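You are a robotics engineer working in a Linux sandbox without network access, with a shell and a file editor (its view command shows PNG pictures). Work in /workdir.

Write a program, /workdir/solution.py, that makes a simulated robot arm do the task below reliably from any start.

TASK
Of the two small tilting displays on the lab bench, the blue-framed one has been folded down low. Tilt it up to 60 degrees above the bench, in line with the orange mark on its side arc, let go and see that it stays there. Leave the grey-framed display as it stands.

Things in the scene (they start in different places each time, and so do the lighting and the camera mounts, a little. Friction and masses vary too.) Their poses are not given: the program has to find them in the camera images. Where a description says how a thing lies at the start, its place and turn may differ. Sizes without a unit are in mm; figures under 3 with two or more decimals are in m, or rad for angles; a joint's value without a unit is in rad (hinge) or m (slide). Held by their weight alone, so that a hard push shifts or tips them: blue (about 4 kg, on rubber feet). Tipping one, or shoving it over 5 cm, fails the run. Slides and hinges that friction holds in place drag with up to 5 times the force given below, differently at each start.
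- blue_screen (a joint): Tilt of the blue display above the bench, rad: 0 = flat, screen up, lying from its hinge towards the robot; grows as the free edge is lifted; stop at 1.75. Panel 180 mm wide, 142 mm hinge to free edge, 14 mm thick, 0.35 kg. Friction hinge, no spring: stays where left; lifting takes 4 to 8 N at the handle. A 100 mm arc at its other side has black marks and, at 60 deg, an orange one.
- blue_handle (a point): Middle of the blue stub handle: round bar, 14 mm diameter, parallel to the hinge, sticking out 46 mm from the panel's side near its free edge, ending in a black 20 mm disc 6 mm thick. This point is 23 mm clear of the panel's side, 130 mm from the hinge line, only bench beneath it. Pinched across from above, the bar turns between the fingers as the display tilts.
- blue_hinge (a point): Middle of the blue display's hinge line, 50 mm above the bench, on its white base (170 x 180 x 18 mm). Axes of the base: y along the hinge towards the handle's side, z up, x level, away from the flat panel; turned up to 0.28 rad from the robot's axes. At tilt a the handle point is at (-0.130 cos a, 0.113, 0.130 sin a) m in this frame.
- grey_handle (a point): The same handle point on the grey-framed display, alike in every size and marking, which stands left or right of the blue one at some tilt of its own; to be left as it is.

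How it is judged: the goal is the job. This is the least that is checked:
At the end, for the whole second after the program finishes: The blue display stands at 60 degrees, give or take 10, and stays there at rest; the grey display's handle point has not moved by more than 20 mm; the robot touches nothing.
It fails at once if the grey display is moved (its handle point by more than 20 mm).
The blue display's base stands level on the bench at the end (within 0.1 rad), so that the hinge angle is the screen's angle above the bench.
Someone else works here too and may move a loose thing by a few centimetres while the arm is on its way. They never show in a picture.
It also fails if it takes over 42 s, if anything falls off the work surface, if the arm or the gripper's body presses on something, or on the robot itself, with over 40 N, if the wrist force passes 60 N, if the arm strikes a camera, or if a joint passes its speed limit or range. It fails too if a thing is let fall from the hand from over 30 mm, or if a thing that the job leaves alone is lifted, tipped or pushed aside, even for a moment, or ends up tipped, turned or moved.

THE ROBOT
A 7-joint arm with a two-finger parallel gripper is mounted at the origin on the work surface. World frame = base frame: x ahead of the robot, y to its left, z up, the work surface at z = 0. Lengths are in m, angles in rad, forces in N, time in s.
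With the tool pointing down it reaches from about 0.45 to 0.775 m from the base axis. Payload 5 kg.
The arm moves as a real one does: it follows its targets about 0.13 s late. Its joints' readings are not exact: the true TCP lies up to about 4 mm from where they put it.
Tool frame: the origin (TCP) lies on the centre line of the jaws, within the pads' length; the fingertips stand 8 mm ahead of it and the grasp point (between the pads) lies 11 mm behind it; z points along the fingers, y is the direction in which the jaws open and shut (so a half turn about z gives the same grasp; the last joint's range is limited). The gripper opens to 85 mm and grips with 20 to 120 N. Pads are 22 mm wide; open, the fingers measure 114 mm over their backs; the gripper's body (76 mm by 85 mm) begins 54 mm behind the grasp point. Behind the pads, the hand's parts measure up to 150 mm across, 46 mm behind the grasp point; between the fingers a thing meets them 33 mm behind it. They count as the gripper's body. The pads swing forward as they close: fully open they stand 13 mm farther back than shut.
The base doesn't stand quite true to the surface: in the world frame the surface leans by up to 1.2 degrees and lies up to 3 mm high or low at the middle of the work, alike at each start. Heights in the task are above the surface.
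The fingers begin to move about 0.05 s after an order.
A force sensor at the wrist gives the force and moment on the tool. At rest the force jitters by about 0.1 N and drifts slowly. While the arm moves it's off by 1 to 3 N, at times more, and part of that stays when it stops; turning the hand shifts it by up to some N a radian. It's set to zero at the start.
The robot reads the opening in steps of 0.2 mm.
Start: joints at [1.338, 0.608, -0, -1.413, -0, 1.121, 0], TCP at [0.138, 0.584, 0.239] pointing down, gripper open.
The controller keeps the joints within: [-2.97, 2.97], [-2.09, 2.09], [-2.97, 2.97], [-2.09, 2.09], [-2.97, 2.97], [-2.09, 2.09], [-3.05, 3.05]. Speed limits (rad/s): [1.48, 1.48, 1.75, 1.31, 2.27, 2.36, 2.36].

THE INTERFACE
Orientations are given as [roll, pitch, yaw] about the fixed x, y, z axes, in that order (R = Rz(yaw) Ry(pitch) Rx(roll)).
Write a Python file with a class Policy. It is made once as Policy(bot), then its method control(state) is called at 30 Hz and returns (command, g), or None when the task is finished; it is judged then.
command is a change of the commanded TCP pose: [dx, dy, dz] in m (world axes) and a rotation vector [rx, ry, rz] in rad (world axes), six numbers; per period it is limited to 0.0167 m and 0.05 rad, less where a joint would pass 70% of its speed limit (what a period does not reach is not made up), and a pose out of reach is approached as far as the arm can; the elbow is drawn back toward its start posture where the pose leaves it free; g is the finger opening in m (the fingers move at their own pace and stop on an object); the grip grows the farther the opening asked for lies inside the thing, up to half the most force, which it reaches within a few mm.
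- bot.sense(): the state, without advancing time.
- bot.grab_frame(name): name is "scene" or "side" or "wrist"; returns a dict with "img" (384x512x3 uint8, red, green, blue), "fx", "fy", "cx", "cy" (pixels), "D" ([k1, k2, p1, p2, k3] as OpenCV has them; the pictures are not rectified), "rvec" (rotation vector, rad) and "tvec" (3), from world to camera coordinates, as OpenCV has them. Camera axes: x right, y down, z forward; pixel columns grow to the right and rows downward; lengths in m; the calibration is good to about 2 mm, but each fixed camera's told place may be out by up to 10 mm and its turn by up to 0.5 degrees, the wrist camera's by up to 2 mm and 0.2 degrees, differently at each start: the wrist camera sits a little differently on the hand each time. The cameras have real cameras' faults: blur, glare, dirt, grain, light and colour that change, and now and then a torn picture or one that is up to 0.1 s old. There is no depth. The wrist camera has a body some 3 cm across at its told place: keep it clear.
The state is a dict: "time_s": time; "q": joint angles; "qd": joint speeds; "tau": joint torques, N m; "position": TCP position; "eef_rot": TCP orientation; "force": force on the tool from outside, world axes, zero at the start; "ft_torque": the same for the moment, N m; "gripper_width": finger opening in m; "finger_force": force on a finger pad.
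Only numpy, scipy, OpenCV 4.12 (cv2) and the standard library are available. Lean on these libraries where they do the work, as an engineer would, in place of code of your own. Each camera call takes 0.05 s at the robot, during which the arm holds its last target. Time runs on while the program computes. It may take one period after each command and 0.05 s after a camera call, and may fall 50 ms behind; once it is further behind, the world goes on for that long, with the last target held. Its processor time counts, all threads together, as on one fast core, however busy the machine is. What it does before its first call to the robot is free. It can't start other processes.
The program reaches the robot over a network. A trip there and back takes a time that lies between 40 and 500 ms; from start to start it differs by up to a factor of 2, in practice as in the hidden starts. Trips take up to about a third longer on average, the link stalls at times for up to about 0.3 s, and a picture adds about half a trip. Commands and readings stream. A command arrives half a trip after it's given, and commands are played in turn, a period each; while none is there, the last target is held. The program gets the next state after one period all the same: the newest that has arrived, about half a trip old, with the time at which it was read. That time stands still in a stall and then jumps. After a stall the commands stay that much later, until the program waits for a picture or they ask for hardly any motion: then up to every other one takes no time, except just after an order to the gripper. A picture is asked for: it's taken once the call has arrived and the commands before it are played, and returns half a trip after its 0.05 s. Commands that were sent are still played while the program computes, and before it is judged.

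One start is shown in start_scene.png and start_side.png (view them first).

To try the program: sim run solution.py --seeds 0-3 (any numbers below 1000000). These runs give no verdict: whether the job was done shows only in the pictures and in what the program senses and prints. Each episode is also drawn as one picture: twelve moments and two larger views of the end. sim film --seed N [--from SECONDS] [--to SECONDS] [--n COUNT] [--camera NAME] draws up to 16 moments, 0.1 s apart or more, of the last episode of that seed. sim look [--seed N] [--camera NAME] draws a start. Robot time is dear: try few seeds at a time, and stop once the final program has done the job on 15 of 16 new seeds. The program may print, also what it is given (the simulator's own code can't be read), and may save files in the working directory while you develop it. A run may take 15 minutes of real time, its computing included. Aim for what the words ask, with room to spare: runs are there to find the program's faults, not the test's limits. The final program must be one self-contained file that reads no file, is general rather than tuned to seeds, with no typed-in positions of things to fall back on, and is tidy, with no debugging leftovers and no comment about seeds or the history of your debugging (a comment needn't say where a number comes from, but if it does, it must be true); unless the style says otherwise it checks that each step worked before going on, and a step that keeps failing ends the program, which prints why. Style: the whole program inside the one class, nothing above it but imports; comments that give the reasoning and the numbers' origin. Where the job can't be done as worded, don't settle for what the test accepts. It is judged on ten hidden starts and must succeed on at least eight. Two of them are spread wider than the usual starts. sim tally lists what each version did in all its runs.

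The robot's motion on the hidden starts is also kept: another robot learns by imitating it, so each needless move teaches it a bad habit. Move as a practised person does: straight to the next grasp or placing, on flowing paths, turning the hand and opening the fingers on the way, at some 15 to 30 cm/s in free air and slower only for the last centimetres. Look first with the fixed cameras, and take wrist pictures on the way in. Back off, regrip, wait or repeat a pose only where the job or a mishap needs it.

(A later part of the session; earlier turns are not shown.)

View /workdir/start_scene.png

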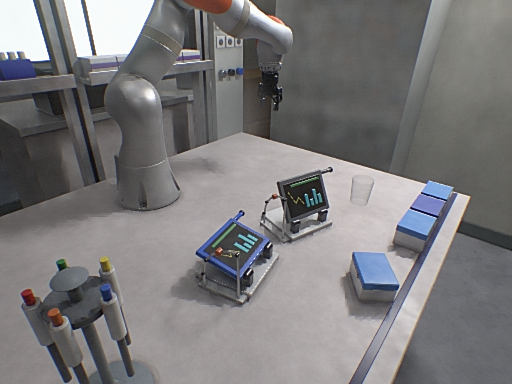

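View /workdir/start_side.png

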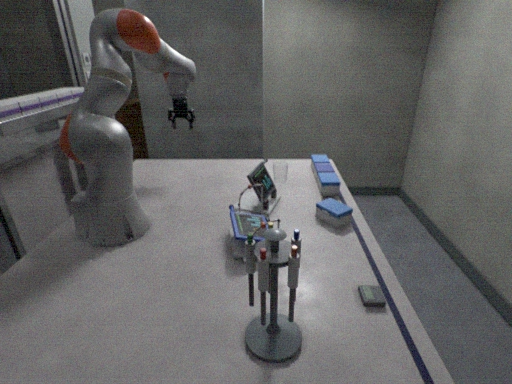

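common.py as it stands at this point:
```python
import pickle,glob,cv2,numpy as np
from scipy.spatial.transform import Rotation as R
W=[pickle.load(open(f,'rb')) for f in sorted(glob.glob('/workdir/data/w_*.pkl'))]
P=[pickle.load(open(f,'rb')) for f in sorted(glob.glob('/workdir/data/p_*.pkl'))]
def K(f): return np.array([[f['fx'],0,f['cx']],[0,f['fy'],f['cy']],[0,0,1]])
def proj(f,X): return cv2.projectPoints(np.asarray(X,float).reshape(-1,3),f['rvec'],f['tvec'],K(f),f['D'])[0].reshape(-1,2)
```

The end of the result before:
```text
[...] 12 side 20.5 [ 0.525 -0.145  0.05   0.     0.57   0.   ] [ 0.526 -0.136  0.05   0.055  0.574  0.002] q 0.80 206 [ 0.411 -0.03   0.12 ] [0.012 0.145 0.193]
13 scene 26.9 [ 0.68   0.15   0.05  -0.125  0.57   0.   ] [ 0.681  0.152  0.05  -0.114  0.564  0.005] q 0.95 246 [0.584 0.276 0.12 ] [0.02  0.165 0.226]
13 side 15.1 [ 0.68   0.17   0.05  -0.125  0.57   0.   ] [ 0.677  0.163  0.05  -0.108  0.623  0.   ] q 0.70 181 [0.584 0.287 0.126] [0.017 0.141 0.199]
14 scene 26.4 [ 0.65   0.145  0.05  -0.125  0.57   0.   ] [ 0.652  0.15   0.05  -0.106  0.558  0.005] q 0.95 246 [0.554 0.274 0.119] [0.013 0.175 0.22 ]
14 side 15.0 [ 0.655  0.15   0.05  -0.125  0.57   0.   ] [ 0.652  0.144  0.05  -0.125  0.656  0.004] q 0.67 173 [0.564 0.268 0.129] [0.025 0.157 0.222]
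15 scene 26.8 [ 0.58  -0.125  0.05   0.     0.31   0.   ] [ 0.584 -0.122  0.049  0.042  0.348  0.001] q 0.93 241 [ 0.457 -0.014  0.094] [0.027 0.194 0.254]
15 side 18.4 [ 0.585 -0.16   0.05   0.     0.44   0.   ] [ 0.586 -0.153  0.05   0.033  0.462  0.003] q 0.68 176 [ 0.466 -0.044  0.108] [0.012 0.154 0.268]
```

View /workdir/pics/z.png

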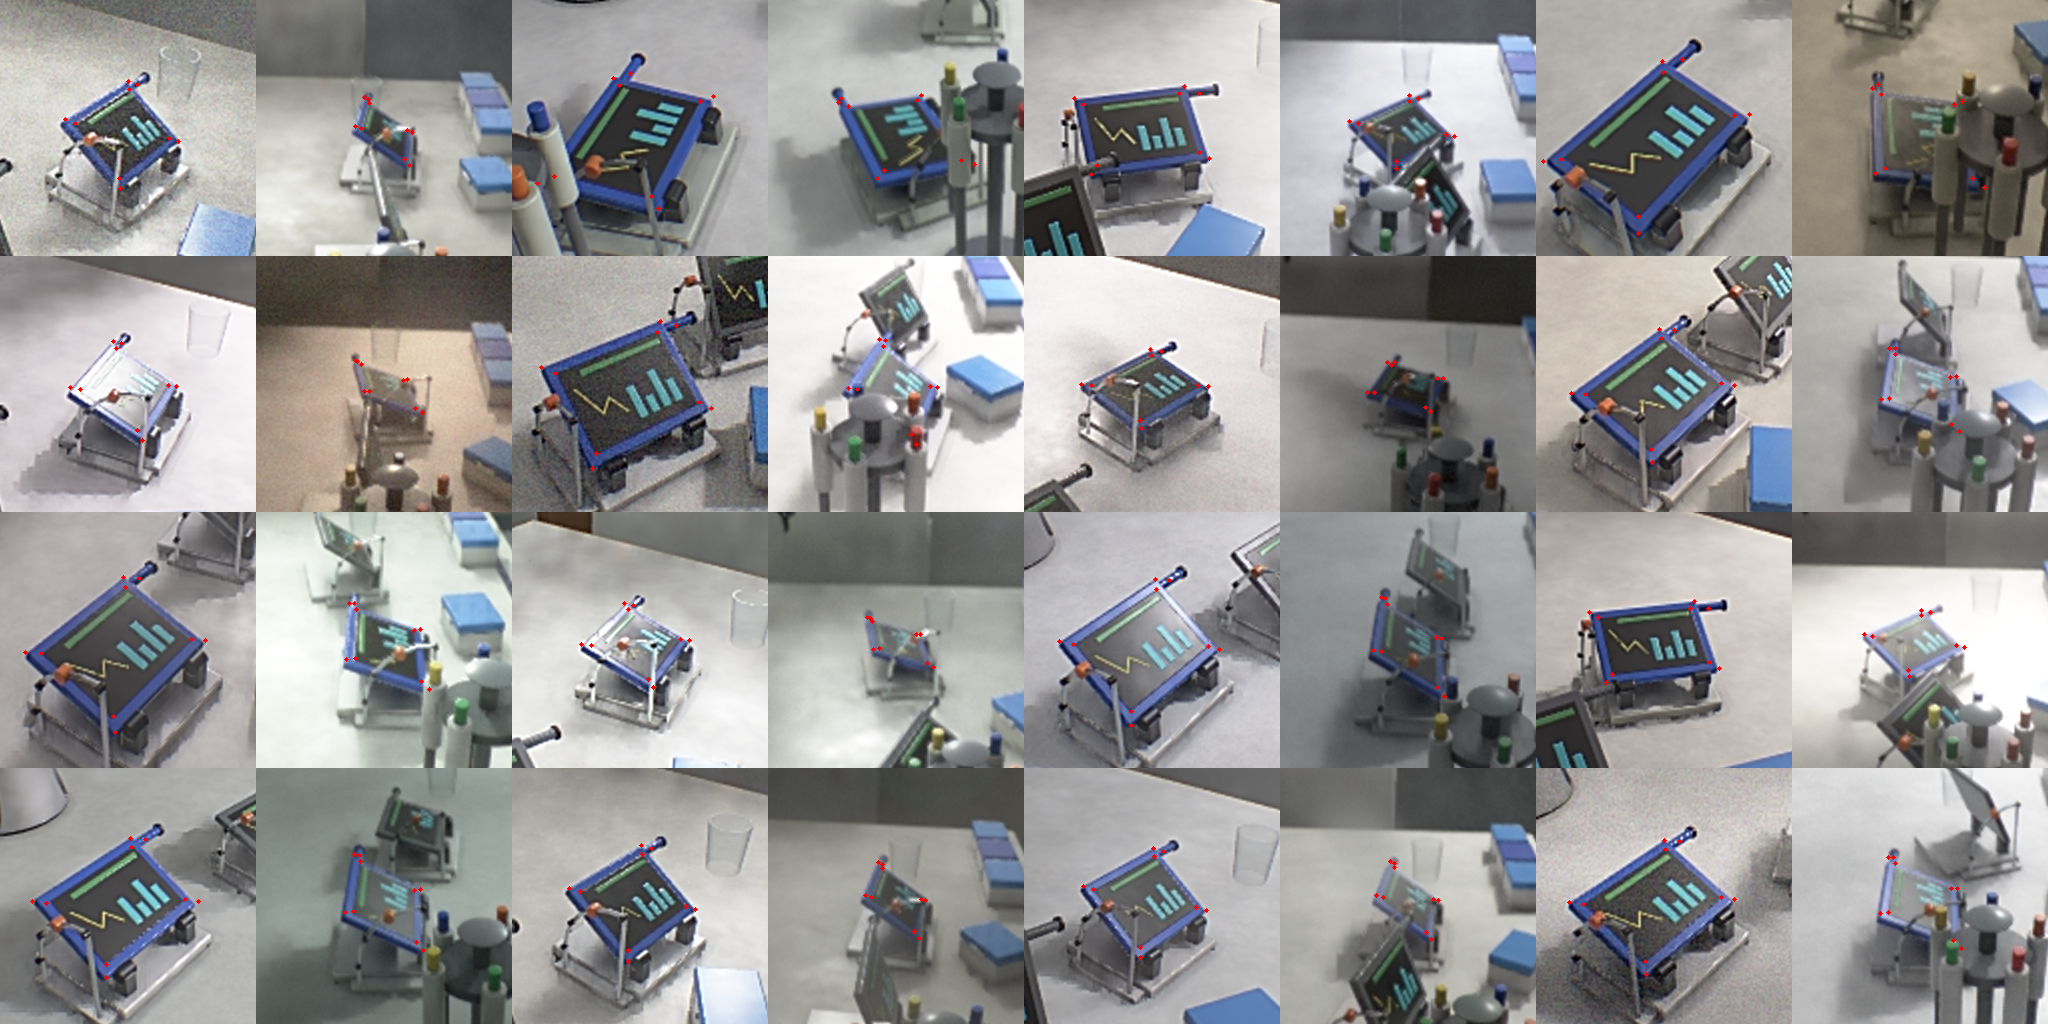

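```bash
cd /workdir; cat > solution.py <<'E'
import cv2
import numpy as np
from scipy.interpolate import BPoly
from scipy.optimize import least_squares
from scipy.spatial.transform import Rotation


class Policy:
    """Tilts the blue display up to 60 degrees by its stub handle.

    A fixed camera finds the display; the hand swings over the handle and down, and one wrist
    picture on the way down gives the exact pose (and shows whether someone has moved the display).
    The bar is pinched, led round the hinge and let go, and a last picture checks the angle.

    A display pose is (x, y, z of the hinge's middle, yaw, tilt, sideways lean of the bench).
    Panel coordinates are (u, v, w): from the hinge to the free edge, along the hinge towards the
    handle, and out of the screen. Units are m, rad, N and s.
    """

    class Failure(Exception):
        """A step that went wrong; the message says how."""

    # Sizes from the task description.
    GOAL = np.radians(60)
    HINGE_Z = 0.050
    HANDLE = np.array([0.130, 0.113, 0.0])
    BAR_RADIUS = 0.007
    FACE = 0.007
    # Rectangles (u0, u1, v0, v1) on the panel's face. Its width and free edge are from the task;
    # the rest was measured in rectified wrist pictures: the dark screen, four cyan bars, a green strip.
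    PANEL = (0.007, 0.142, -0.090, 0.090)
    SCREEN = (0.020, 0.129, -0.0778, 0.0778)
    GRAPHICS = ((0.034, 0.078, -0.0045, 0.007), (0.034, 0.057, 0.014, 0.0255),
                (0.034, 0.086, 0.0325, 0.044), (0.034, 0.065, 0.051, 0.0625),
                (0.113, 0.122, -0.051, 0.071))
    # Pixels of the wrist picture that the open hand hides, traced with a margin for the mount's play.
    HAND_OUTLINE = ((0, 292), (85, 238), (125, 221), (160, 221), (160, 290), (142, 325), (172, 346),
                    (385, 346), (392, 325), (372, 290), (372, 221), (408, 221), (450, 238), (512, 280),
                    (512, 384), (0, 384))

    DT = 1 / 30
    OPEN = 0.085
    NARROW = 0.044      # 15 mm of room on each side of the bar, and a slim hand beside the neighbour
    PINCH = 0.008       # well inside the 14 mm bar, for the full grip
    BAR_DEPTH = 0.010   # the bar is held this far behind the TCP, in the middle of the pads
    TRAVEL_Z = 0.24     # an upright display's top is at 0.05 + 0.142
    LOOK_HEIGHT = 0.075  # over the handle: clear of the panel, which still shows between the fingers
    ATTEMPTS = 3

    def __init__(self, bot):
        cv2.setNumThreads(1)
        self.bot = bot
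        self.state = bot.sense()
        self.opening = self.OPEN
        self.sync()
        self.steps = self.job()

    def control(self, state):
        self.state = state
        try:
            return next(self.steps, None)
        except self.Failure as why:
            print(f"Giving up: {why}")
            return None

    # ------------------------------------------------------------------ the job

    def job(self):
        pose = self.find_from_afar()
        yield from self.swing_over(pose)
        pose = yield from self.look(pose)
        for _ in range(self.ATTEMPTS):
            try:
                yield from self.take_handle(pose)
                yield from self.tilt(pose)
            except self.Failure as why:
                print(f"Mishap: {why}")
            yield from self.let_go()
            pose = yield from self.look(pose)
            # Half the allowed 10 degrees leaves room for the measurement's own error.
            if abs(pose[4] - self.GOAL) < np.radians(5):
                print(f"Done: let go, the display stays at {np.degrees(pose[4]):.1f} degrees.")
                return
            if self.state["time_s"] > 32:
                break
        raise self.Failure(f"the display is still at {np.degrees(pose[4]):.1f} degrees")

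    def find_from_afar(self):
        """Searches all of the bench that the arm can work on, with the scene camera first."""
        best = (0.0, None)
        for name in ("scene", "side") * 2:
            view = self.picture(name)
            guess = self.search(view, (0.62, 0.0), (0.22, 0.48), np.arange(-1, 1.01, 0.167), np.arange(0.05, 0.9, 0.16))
            best = max(best, self.refine(view, guess, 0.002), key=lambda fit: fit[0])
            # A clean view bears out 80 to 95 % of the model's edges, one with strong glare about half.
            if best[0] > (0.6 if name == "scene" else 0.4):
                return best[1]
        raise self.Failure("the fixed cameras do not show the blue display")

    def swing_over(self, pose):
        """One curve that stays above both displays, then bends down towards the handle."""
        end, turn = self.hand_pose(pose, self.LOOK_HEIGHT)
        corner = np.array([*end[:2], self.TRAVEL_Z])
        middle = (self.target + corner) / 2
        # The straight line could cut inside the arm's 0.45 m inner reach.
        middle[:2] *= max(1.0, 0.50 / np.linalg.norm(middle[:2]))
        yield from self.move([middle, middle, corner, corner, corner, end], turn, speed=0.28)

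    def look(self, pose):
        """Measures the display from above its handle, expecting it within some cm of `pose`."""
        for _ in range(4):
            yield from self.hold(2)
            view = self.picture("wrist")
            pose = pose.copy()
            pose[4] = self.tilt_hint if self.tilt_hint is not None else pose[4]
            support, seen = self.refine(view, pose, 0.005)
            if support < 0.75:
                guess = self.search(view, pose[:2], (0.07, 0.07), pose[3] + np.arange(-0.3, 0.31, 0.1), np.arange(0.05, 1.4, 0.12))
                support, seen = max((support, seen), self.refine(view, guess, 0.005), key=lambda fit: fit[0])
            if support > 0.55:
                return seen
        raise self.Failure("the wrist camera does not show the blue display")

    tilt_hint = None

    def take_handle(self, pose):
        end, turn = self.hand_pose(pose, -self.BAR_DEPTH)
        above, _ = self.hand_pose(pose, 0.045)
        self.opening = self.NARROW
        yield from self.move([above, above, end], turn, speed=0.16, guard=12.0)
        self.rest_force = self.state["force"].copy()
        self.opening = self.PINCH
        for _ in range(45):
            yield from self.hold(1)
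            if self.holding():
                break
        else:
            raise self.Failure("no bar between the fingers")
        yield from self.hold(2)

    def holding(self):
        return self.state["finger_force"] > 10 and 0.010 < self.state["gripper_width"] < 0.018

    def tilt(self, pose):
        pose = pose.copy()
        start = pose[4]
        turn = self.turn
        offset = self.target - self.to_world(pose, self.HANDLE)
        for share in self.timing(abs(self.GOAL - start) * self.HANDLE[0], 0.08, 0.2):
            pose[4] = self.tilt_hint = start + share * (self.GOAL - start)
            yield self.command(self.to_world(pose, self.HANDLE) + offset, turn)
        yield from self.hold(5)

    def let_go(self):
        self.opening = self.OPEN
        for _ in range(30):
            yield from self.hold(1)
            if self.state["gripper_width"] > 0.022:
                break
        up = -self.turn.apply([0, 0, 1])
        yield from self.move([self.target + (self.LOOK_HEIGHT + self.BAR_DEPTH) * up], self.turn, speed=0.18)

    # ------------------------------------------------------------------ motion

    def hand_pose(self, pose, height):
        """TCP pose `height` back from the handle, jaws across the bar, camera on the disc's side."""
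        handle = self.to_world(pose, self.HANDLE)
        # Near the robot the hand leans about the bar, to keep the wrist (0.29 m up) far enough out.
        lean = np.arcsin(np.clip((0.45 - np.linalg.norm(handle[:2])) / 0.29, 0, 0.4))
        turn = Rotation.from_euler("xyz", [np.pi + lean, 0, pose[3] + np.pi / 2])
        return handle - height * turn.apply([0, 0, 1]), turn

    def sync(self):
        self.target = np.array(self.state["position"])
        self.turn = Rotation.from_euler("xyz", self.state["eef_rot"])

    def command(self, target, turn):
        step = np.r_[target - self.target, (turn * self.turn.inv()).as_rotvec()]
        self.target, self.turn = target, turn
        return step, self.opening

    def hold(self, periods):
        for _ in range(periods):
            yield np.zeros(6), self.opening

    def timing(self, length, speed, accel):
        """Share of a path done after each period: a cruise between two smooth ramps."""
        speed = min(speed, np.sqrt(accel * length) + 1e-6)
        ramp = speed / accel
        total = length / speed + ramp
        t = np.linspace(0, total, int(total / self.DT) + 3)[1:-1]
        pace = np.sin(np.pi / 2 * np.minimum(1, np.minimum(t, total - t) / ramp)) ** 2
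        return np.cumsum(pace) / pace.sum()

    def move(self, points, turn, speed, guard=None):
        """Follows the Bezier curve from the present target through control `points`, turning on the way."""
        path = BPoly(np.array([self.target, *points])[:, None], [0, 1])
        knots = np.linspace(0, 1, 200)
        run = np.r_[0, np.cumsum(np.linalg.norm(np.diff(path(knots), axis=0), axis=1))]
        first = self.turn
        swing = (turn * first.inv()).as_rotvec()
        force = self.state["force"].copy()
        # A radian of turning is given the time of 0.25 m of travel, which keeps the wrist joint slow.
        for share in self.timing(max(run[-1], 0.25 * np.linalg.norm(swing), 0.001), speed, 0.45):
            if guard and np.linalg.norm(self.state["force"] - force) > guard:
                raise self.Failure("the hand met something on its way down")
            yield self.command(path(np.interp(share * run[-1], run, knots)), Rotation.from_rotvec(share * swing) * first)

    # ------------------------------------------------------------------ vision

    @staticmethod
    def axes(pose):
        """The panel's u, v, w axes as columns, in the world."""
        yaw, tilt, lean = pose[3:]
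        c, s = np.cos(tilt), np.sin(tilt)
        base = cv2.Rodrigues(np.array([0.0, 0.0, yaw]))[0] @ cv2.Rodrigues(np.array([lean, 0.0, 0.0]))[0]
        return base @ np.array([[-c, 0, s], [0, 1, 0], [s, 0, c]])

    def to_world(self, pose, points):
        return np.asarray(points) @ self.axes(pose).T + pose[:3]

    @staticmethod
    def project(view, points):
        """World points to pixels of the rectified picture."""
        pixels = (points - view["eye"]) @ view["KR"].T
        return pixels[..., :2] / pixels[..., 2:]

    @staticmethod
    def sample(image, pixels):
        return cv2.remap(image, pixels.astype(np.float32), None, cv2.INTER_LINEAR)

    def picture(self, name):
        """Takes a picture and returns it rectified, as maps of how blue and how green it is."""
        frame = self.bot.grab_frame(name)
        K = np.array([[frame["fx"], 0, frame["cx"]], [0, frame["fy"], frame["cy"]], [0, 0, 1]])
        R = Rotation.from_rotvec(frame["rvec"]).as_matrix()
        height, width = frame["img"].shape[:2]
        maps = cv2.initUndistortRectifyMap(K, frame["D"], None, K, (width, height), cv2.CV_16SC2)
        free = np.ones((height, width), np.float32)
        if name == "wrist":
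            cv2.fillPoly(free, [np.array(self.HAND_OUTLINE)], 0)
        image = cv2.GaussianBlur(cv2.remap(frame["img"], *maps, cv2.INTER_LINEAR).astype(np.float32), (0, 0), 0.7)
        free = cv2.remap(free, *maps, cv2.INTER_NEAREST)
        # Most of the picture is grey, so its median colour stands for the light's. Colour
        # differences ignore shadows on the bench and outlast glare better than brightness does.
        white = np.median(image[::8, ::8][free[::8, ::8] > 0], axis=0) + 1
        red, green, blue = cv2.split(image / white)
        return {"KR": K @ R, "eye": -R.T @ frame["tvec"], "focal": frame["fx"], "free": free,
                "blue": blue - green, "green": green - red}

    def corners(self, rect, grow=0.0, w=FACE):
        u0, u1, v0, v1 = np.add(rect, [-grow, grow, -grow, grow])
        return np.array([[u0, v0, w], [u1, v0, w], [u1, v1, w], [u0, v1, w]])

    def search(self, view, centre, half, yaws, tilts):
        """Rough pose: the place, yaw and tilt at which a blue ring with a blue handle fits best.

        Blue inside or outside the ring counts against a pose, which rules out the boxes' lids.
        The picture is laid onto level planes, where trying each place is only a shift of an array.
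        """
        cell, pad = 0.005, 42
        nx, ny = (2 * np.round(np.array(half) / cell) + 1).astype(int)
        xs = centre[0] + cell * (np.arange(nx + 2 * pad) - pad - nx // 2)
        ys = centre[1] + cell * (np.arange(ny + 2 * pad) - pad - ny // 2)
        plane = np.stack(np.meshgrid(xs, ys, [0.0], indexing="ij"), -1)[:, :, 0]
        # Saturating lets a frame that glare has paled count nearly as much as a deep blue one.
        blue = np.tanh(np.maximum(view["blue"] - 0.03, 0) / 0.15) * view["free"]
        blue = cv2.GaussianBlur(blue, (0, 0), 0.002 * view["focal"] / np.linalg.norm(view["eye"] - [*centre, 0.1]))

        def ring(grow, n):
            a = self.corners(self.SCREEN, grow)
            return np.linspace(a, np.roll(a, -1, 0), 2 * n + 1)[1::2].reshape(-1, 3)

        bar = self.HANDLE + np.outer([-0.013, -0.003, 0.007, 0.017], [0, 1, 0])
        parts = ((ring(0.006, 7), 1.0), (bar, 1.0), (ring(-0.008, 5), -0.9), (ring(0.030, 5), -0.7))
        points = np.vstack([part for part, _ in parts])
        weights = [weight for part, weight in parts for _ in part]
        layers, best, best_pose = {}, -np.inf, None
        for yaw in yaws:
            for tilt in tilts:
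                pose = np.array([0, 0, self.HINGE_Z, yaw, tilt, 0])
                cells = np.round(self.to_world(pose, points) / cell).astype(int) + [pad, pad, 0]
                score = np.zeros((nx, ny), np.float32)
                for (i, j, k), weight in zip(cells.tolist(), weights):
                    if k not in layers:
                        layers[k] = self.sample(blue, self.project(view, plane + [0, 0, k * cell]))
                    score += weight * layers[k][i:i + nx, j:j + ny]
                i, j = np.unravel_index(score.argmax(), score.shape)
                if score[i, j] > best:
                    pose[:2] = xs[i + pad], ys[j + pad]
                    best, best_pose = score[i, j], pose
        return best_pose

    def edges(self, view, pose):
        """Points every 7 mm along the display's colour edges, as this view sees them.

        Returns the points in panel coordinates, their pixels, the normals in the picture towards
        the coloured side, and which points belong to the green and cyan graphics.
        """
        def sides(polygon, sign, graphic):
            return [(a, b, polygon.mean(0), sign, graphic) for a, b in zip(polygon, np.roll(polygon, -1, 0))]

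        # The panel's edges are rounded, so its outline lies a little inside that of a sharp box.
        box = np.vstack([self.corners(self.PANEL, -0.0003, w * (self.FACE - 0.0005)) for w in (1, -1)])
        hull = cv2.convexHull(self.project(view, self.to_world(pose, box)).astype(np.float32), returnPoints=False)
        lines = sides(box[hull.ravel()], 1, False) + sides(self.corners(self.SCREEN), -1, False)
        for rect in self.GRAPHICS:
            lines += sides(self.corners(rect), 1, True)
        flank = np.cross((view["eye"] - pose[:3]) @ self.axes(pose) - self.HANDLE, [0, 1, 0])
        flank *= self.BAR_RADIUS / np.linalg.norm(flank)
        for middle in (self.HANDLE + flank, self.HANDLE - flank):
            lines.append((middle - [0, 0.018, 0], middle + [0, 0.018, 0], self.HANDLE, 1, False))

        a, b, inside, sign, graphic = (np.array(column) for column in zip(*lines))
        counts = np.maximum(1, np.linalg.norm(b - a, axis=1) // 0.007).astype(int)
        line = np.repeat(np.arange(len(lines)), counts)
        points = a[line] + np.concatenate([(np.arange(n) + 0.5) / n for n in counts])[:, None] * (b - a)[line]
        a, b, inside = self.project(view, self.to_world(pose, [a, b, inside]))
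        normal = (b - a)[:, ::-1] * [1, -1] / (np.linalg.norm(b - a, axis=1, keepdims=True) + 1e-9)
        normal *= (sign * np.sign(np.sum(normal * (inside - a), axis=1)))[:, None]
        return points, self.project(view, self.to_world(pose, points)), normal[line], graphic[line]

    def refine(self, view, pose, height_error):
        """Pulls the model's edges onto the picture's; returns the share of them that agree, and the pose.

        The hinge's known height (good to `height_error`) and the nearly level bench steady the fit.
        """
        pixel = np.linalg.norm(view["eye"] - self.to_world(pose, [0.075, 0, 0])) / view["focal"]
        for reach in (0.012, 0.007, 0.004, 0.003):
            points, pixels, normal, graphic = self.edges(view, pose)
            n = int(2 * max(reach / pixel, 2)) + 3
            steps = 0.5 * np.arange(-n, n + 1)
            probe = pixels[:, None] + steps[:, None] * normal[:, None]
            colour = np.where(graphic[:, None], self.sample(view["green"], probe), self.sample(view["blue"], probe))
            rise = colour[:, 4:] - colour[:, :-4]
            peak, at = rise.max(1), rise.argmax(1)
            visible = self.sample(view["free"], probe).min(1) > 0.99
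            found = visible & (peak > 0.04) & (at > 0) & (at < rise.shape[1] - 1)
            if found.sum() < 30:
                return 0.0, pose
            # The centroid of the peak's top places each edge to a fraction of a pixel.
            top = np.maximum(rise - 0.6 * peak[:, None], 0) * (np.abs(np.arange(rise.shape[1]) - at[:, None]) <= 4)
            shift = top[found] @ steps[2:-2] / top[found].sum(1)
            points, normal = points[found], normal[found]
            edge = pixels[found] + shift[:, None] * normal

            def miss(p):
                return np.sum((self.project(view, self.to_world(p, points)) - edge) * normal, axis=1)

            for _ in range(2):
                # Cauchy weights drop false edges. The factor 3 allows for neighbours erring alike.
                error = miss(pose)
                scale = max(0.7, 1.5 * np.median(np.abs(error)))
                weight = 1 / (3 * np.hypot(scale, error))
                pose = least_squares(
                    lambda p: np.append(weight * miss(p), [(p[2] - self.HINGE_Z) / height_error, p[5] / 0.012]),
                    pose, method="lm", max_nfev=20, xtol=1e-4, ftol=1e-2).x
        return np.sum(np.abs(miss(pose)) < max(0.9, 0.0012 / pixel)) / visible.sum(), pose
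E
cat > dbg_tail.py <<'E'

import pickle, time, os
_P=Policy
class _Bot:
    def __init__(s,b,log): s.b=b; s.log=log
    def sense(s): return s.b.sense()
    def grab_frame(s,n):
        f=s.b.grab_frame(n); s.log['frames'].append((n,f,s.b.sense())); return f
class Policy(_P):
    def __init__(s,bot):
        np.set_printoptions(precision=4,suppress=True,linewidth=160)
        s.log={'frames':[],'ticks':[],'fits':[]}; s.raw=bot; s.phase=''
        super().__init__(_Bot(bot,s.log))
    def refine(s,view,pose,h):
        t=time.process_time(); r=super().refine(view,pose,h)
        print('t %.2f %s fit %.2f'%(s.state['time_s'],s.log['frames'][-1][0],r[0]),r[1],'handle',s.to_world(r[1],s.HANDLE))
        s.log['fits'].append((len(s.log['frames'])-1,pose,r)); return r
    def control(s,st):
        r=super().control(st)
        g=s.steps; ph=g.gi_yieldfrom.__name__ if g.gi_yieldfrom else ''
        s.log['ticks'].append((st,s.target.copy(),s.opening,ph))
        if r is None:
            for n in ('scene',):
                f=s.raw.grab_frame(n); s.log['end']=f
            tl=[t for t in s.log['ticks'] if t[3]=='tilt']
            if tl: print('peak F in tilt %.1f'%max(np.linalg.norm(t[0]['force']) for t in tl))
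            n='%d'%(time.time()*1000); print('log',n)
            pickle.dump(s.log,open('/workdir/data/r_%s.pkl'%n,'wb'))
        return r
E
cat > run.sh <<'E'
cat solution.py dbg_tail.py > dbg.py; sim run dbg.py --seeds $1 | tee -a runs.txt
E
cat > plot.py <<'E'
from common import *
import sys
from solution import Policy
np.set_printoptions(precision=1,suppress=True,linewidth=200,floatmode='fixed')
L=pickle.load(open('data/r_%s.pkl'%sys.argv[1],'rb'))
V=Policy.__new__(Policy)
pose=[f for f in L['fits'] if L['frames'][f[0]][0]=='wrist'][0][2][1]
for st,tg,op,ph in L['ticks'][::int(sys.argv[2])]:
    if ph=='swing_over': continue
    d=R.from_euler('z',-pose[3]).apply(st['position']+[0,0,.01]-pose[:3]); a=np.arctan2(d[2],-d[0]); p=pose.copy();p[4]=a
    print('%.2f %-11s a%5.1f r%6.1f'%(st['time_s'],ph,np.degrees(a),1e3*np.hypot(d[0],d[2])),'err',1e3*(tg-st['position']),'F(rad,ax,tan)',st['force']@V.axes(p),'M',st['ft_torque']@V.axes(p),'w %.1f ff %.0f'%(1e3*st['gripper_width'],st['finger_force']))
E
sh run.sh 0-3
```

```text
seed 0: ran (8.67 s, 0.12 s of it while the program computed)
  peaks (forces smoothed over 0.04 s; joint_speed as a share of its limit): {'wrist_N': 15.31, 'joint_speed': 0.34}
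  printed:
    t 0.00 scene fit 0.88 [ 0.6607  0.2354  0.0506 -0.0837  0.5983  0.008 ] handle [0.5631 0.3564 0.1247]
    t 2.74 wrist fit 0.00 [ 0.665   0.2348  0.05   -0.0836  0.5258 -0.0001] handle [0.5623 0.3568 0.1153]
    t 2.74 wrist fit 0.90 [ 0.6751  0.209   0.0504 -0.0626  0.5564  0.0007] handle [0.572  0.3287 0.1191]
    t 6.99 wrist fit 0.90 [ 0.6754  0.2088  0.0511 -0.1018  1.008   0.0026] handle [0.6179 0.328  0.1613]
    Done: let go, the display stays at 57.8 degrees.
    peak F in tilt 17.1
    log 1799216898528
seed 1: ran (10.72 s, 0.08 s of it while the program computed)
  peaks (forces smoothed over 0.04 s; joint_speed as a share of its limit): {'wrist_N': 17.95, 'joint_speed': 0.4}
  printed:
    t 0.00 scene fit 0.69 [ 0.5443 -0.2554  0.0492  0.4705  0.0578 -0.0043] handle [ 0.3774 -0.2135  0.0562]
    t 4.31 wrist fit 0.85 [ 0.5382 -0.2519  0.0475  0.4673  0.1275 -0.0024] handle [ 0.3721 -0.2091  0.0638]
    t 9.04 wrist fit 0.93 [ 0.5415 -0.2521  0.0469  0.4267  0.9673  0.0015] handle [ 0.4276 -0.1799  0.1541]
    Done: let go, the display stays at 55.4 degrees.
    peak F in tilt 19.1
    log 1799216902756
seed 2: ran (9.81 s, 0.07 s of it while the program computed)
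  peaks (forces smoothed over 0.04 s; joint_speed as a share of its limit): {'wrist_N': 14.9, 'joint_speed': 0.33}
  printed:
    t 0.00 scene fit 0.92 [ 0.613   0.0637  0.0495 -0.7024  0.416   0.004 ] handle [0.5951 0.2266 0.1025]
    t 3.25 wrist fit 0.00 [ 0.613   0.0637  0.0495 -0.7024  0.416   0.004 ] handle [0.5951 0.2266 0.1025]
    t 3.25 wrist fit 0.85 [ 0.6164  0.0489  0.0494 -0.7069  0.4459 -0.0002] handle [0.6006 0.211  0.1054]
    t 7.90 wrist fit 0.85 [ 0.6177  0.0468  0.0507 -0.742   0.9914  0.0014] handle [0.6415 0.1781 0.1596]
    Done: let go, the display stays at 56.8 degrees.
    peak F in tilt 16.2
    log 1799216901742
seed 3: ran (10.89 s, 0.07 s of it while the program computed)
  peaks (forces smoothed over 0.04 s; joint_speed as a share of its limit): {'wrist_N': 16.03, 'joint_speed': 0.37}
  printed:
    t 0.00 scene fit 0.78 [ 0.6465 -0.3063  0.0491  0.0971  0.1    -0.0009] handle [ 0.5068 -0.2064  0.062 ]
    t 4.38 wrist fit 0.88 [ 0.6459 -0.3048  0.0464  0.0951  0.1682 -0.003 ] handle [ 0.5076 -0.2044  0.0678]
    t 9.12 wrist fit 0.94 [ 0.6494 -0.3061  0.0454  0.0517  0.9719  0.0011] handle [ 0.5704 -0.1972  0.1529]
    Done: let go, the display stays at 55.7 degrees.
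    peak F in tilt 17.2
    log 1799216904010
seed 0 drawn, picture: /workdir/pics/film_22_0.png
seed 1 drawn, picture: /workdir/pics/film_22_1.png
seed 2 drawn, picture: /workdir/pics/film_22_2.png
seed 3 drawn, picture: /workdir/pics/film_22_3.png
4 run
```

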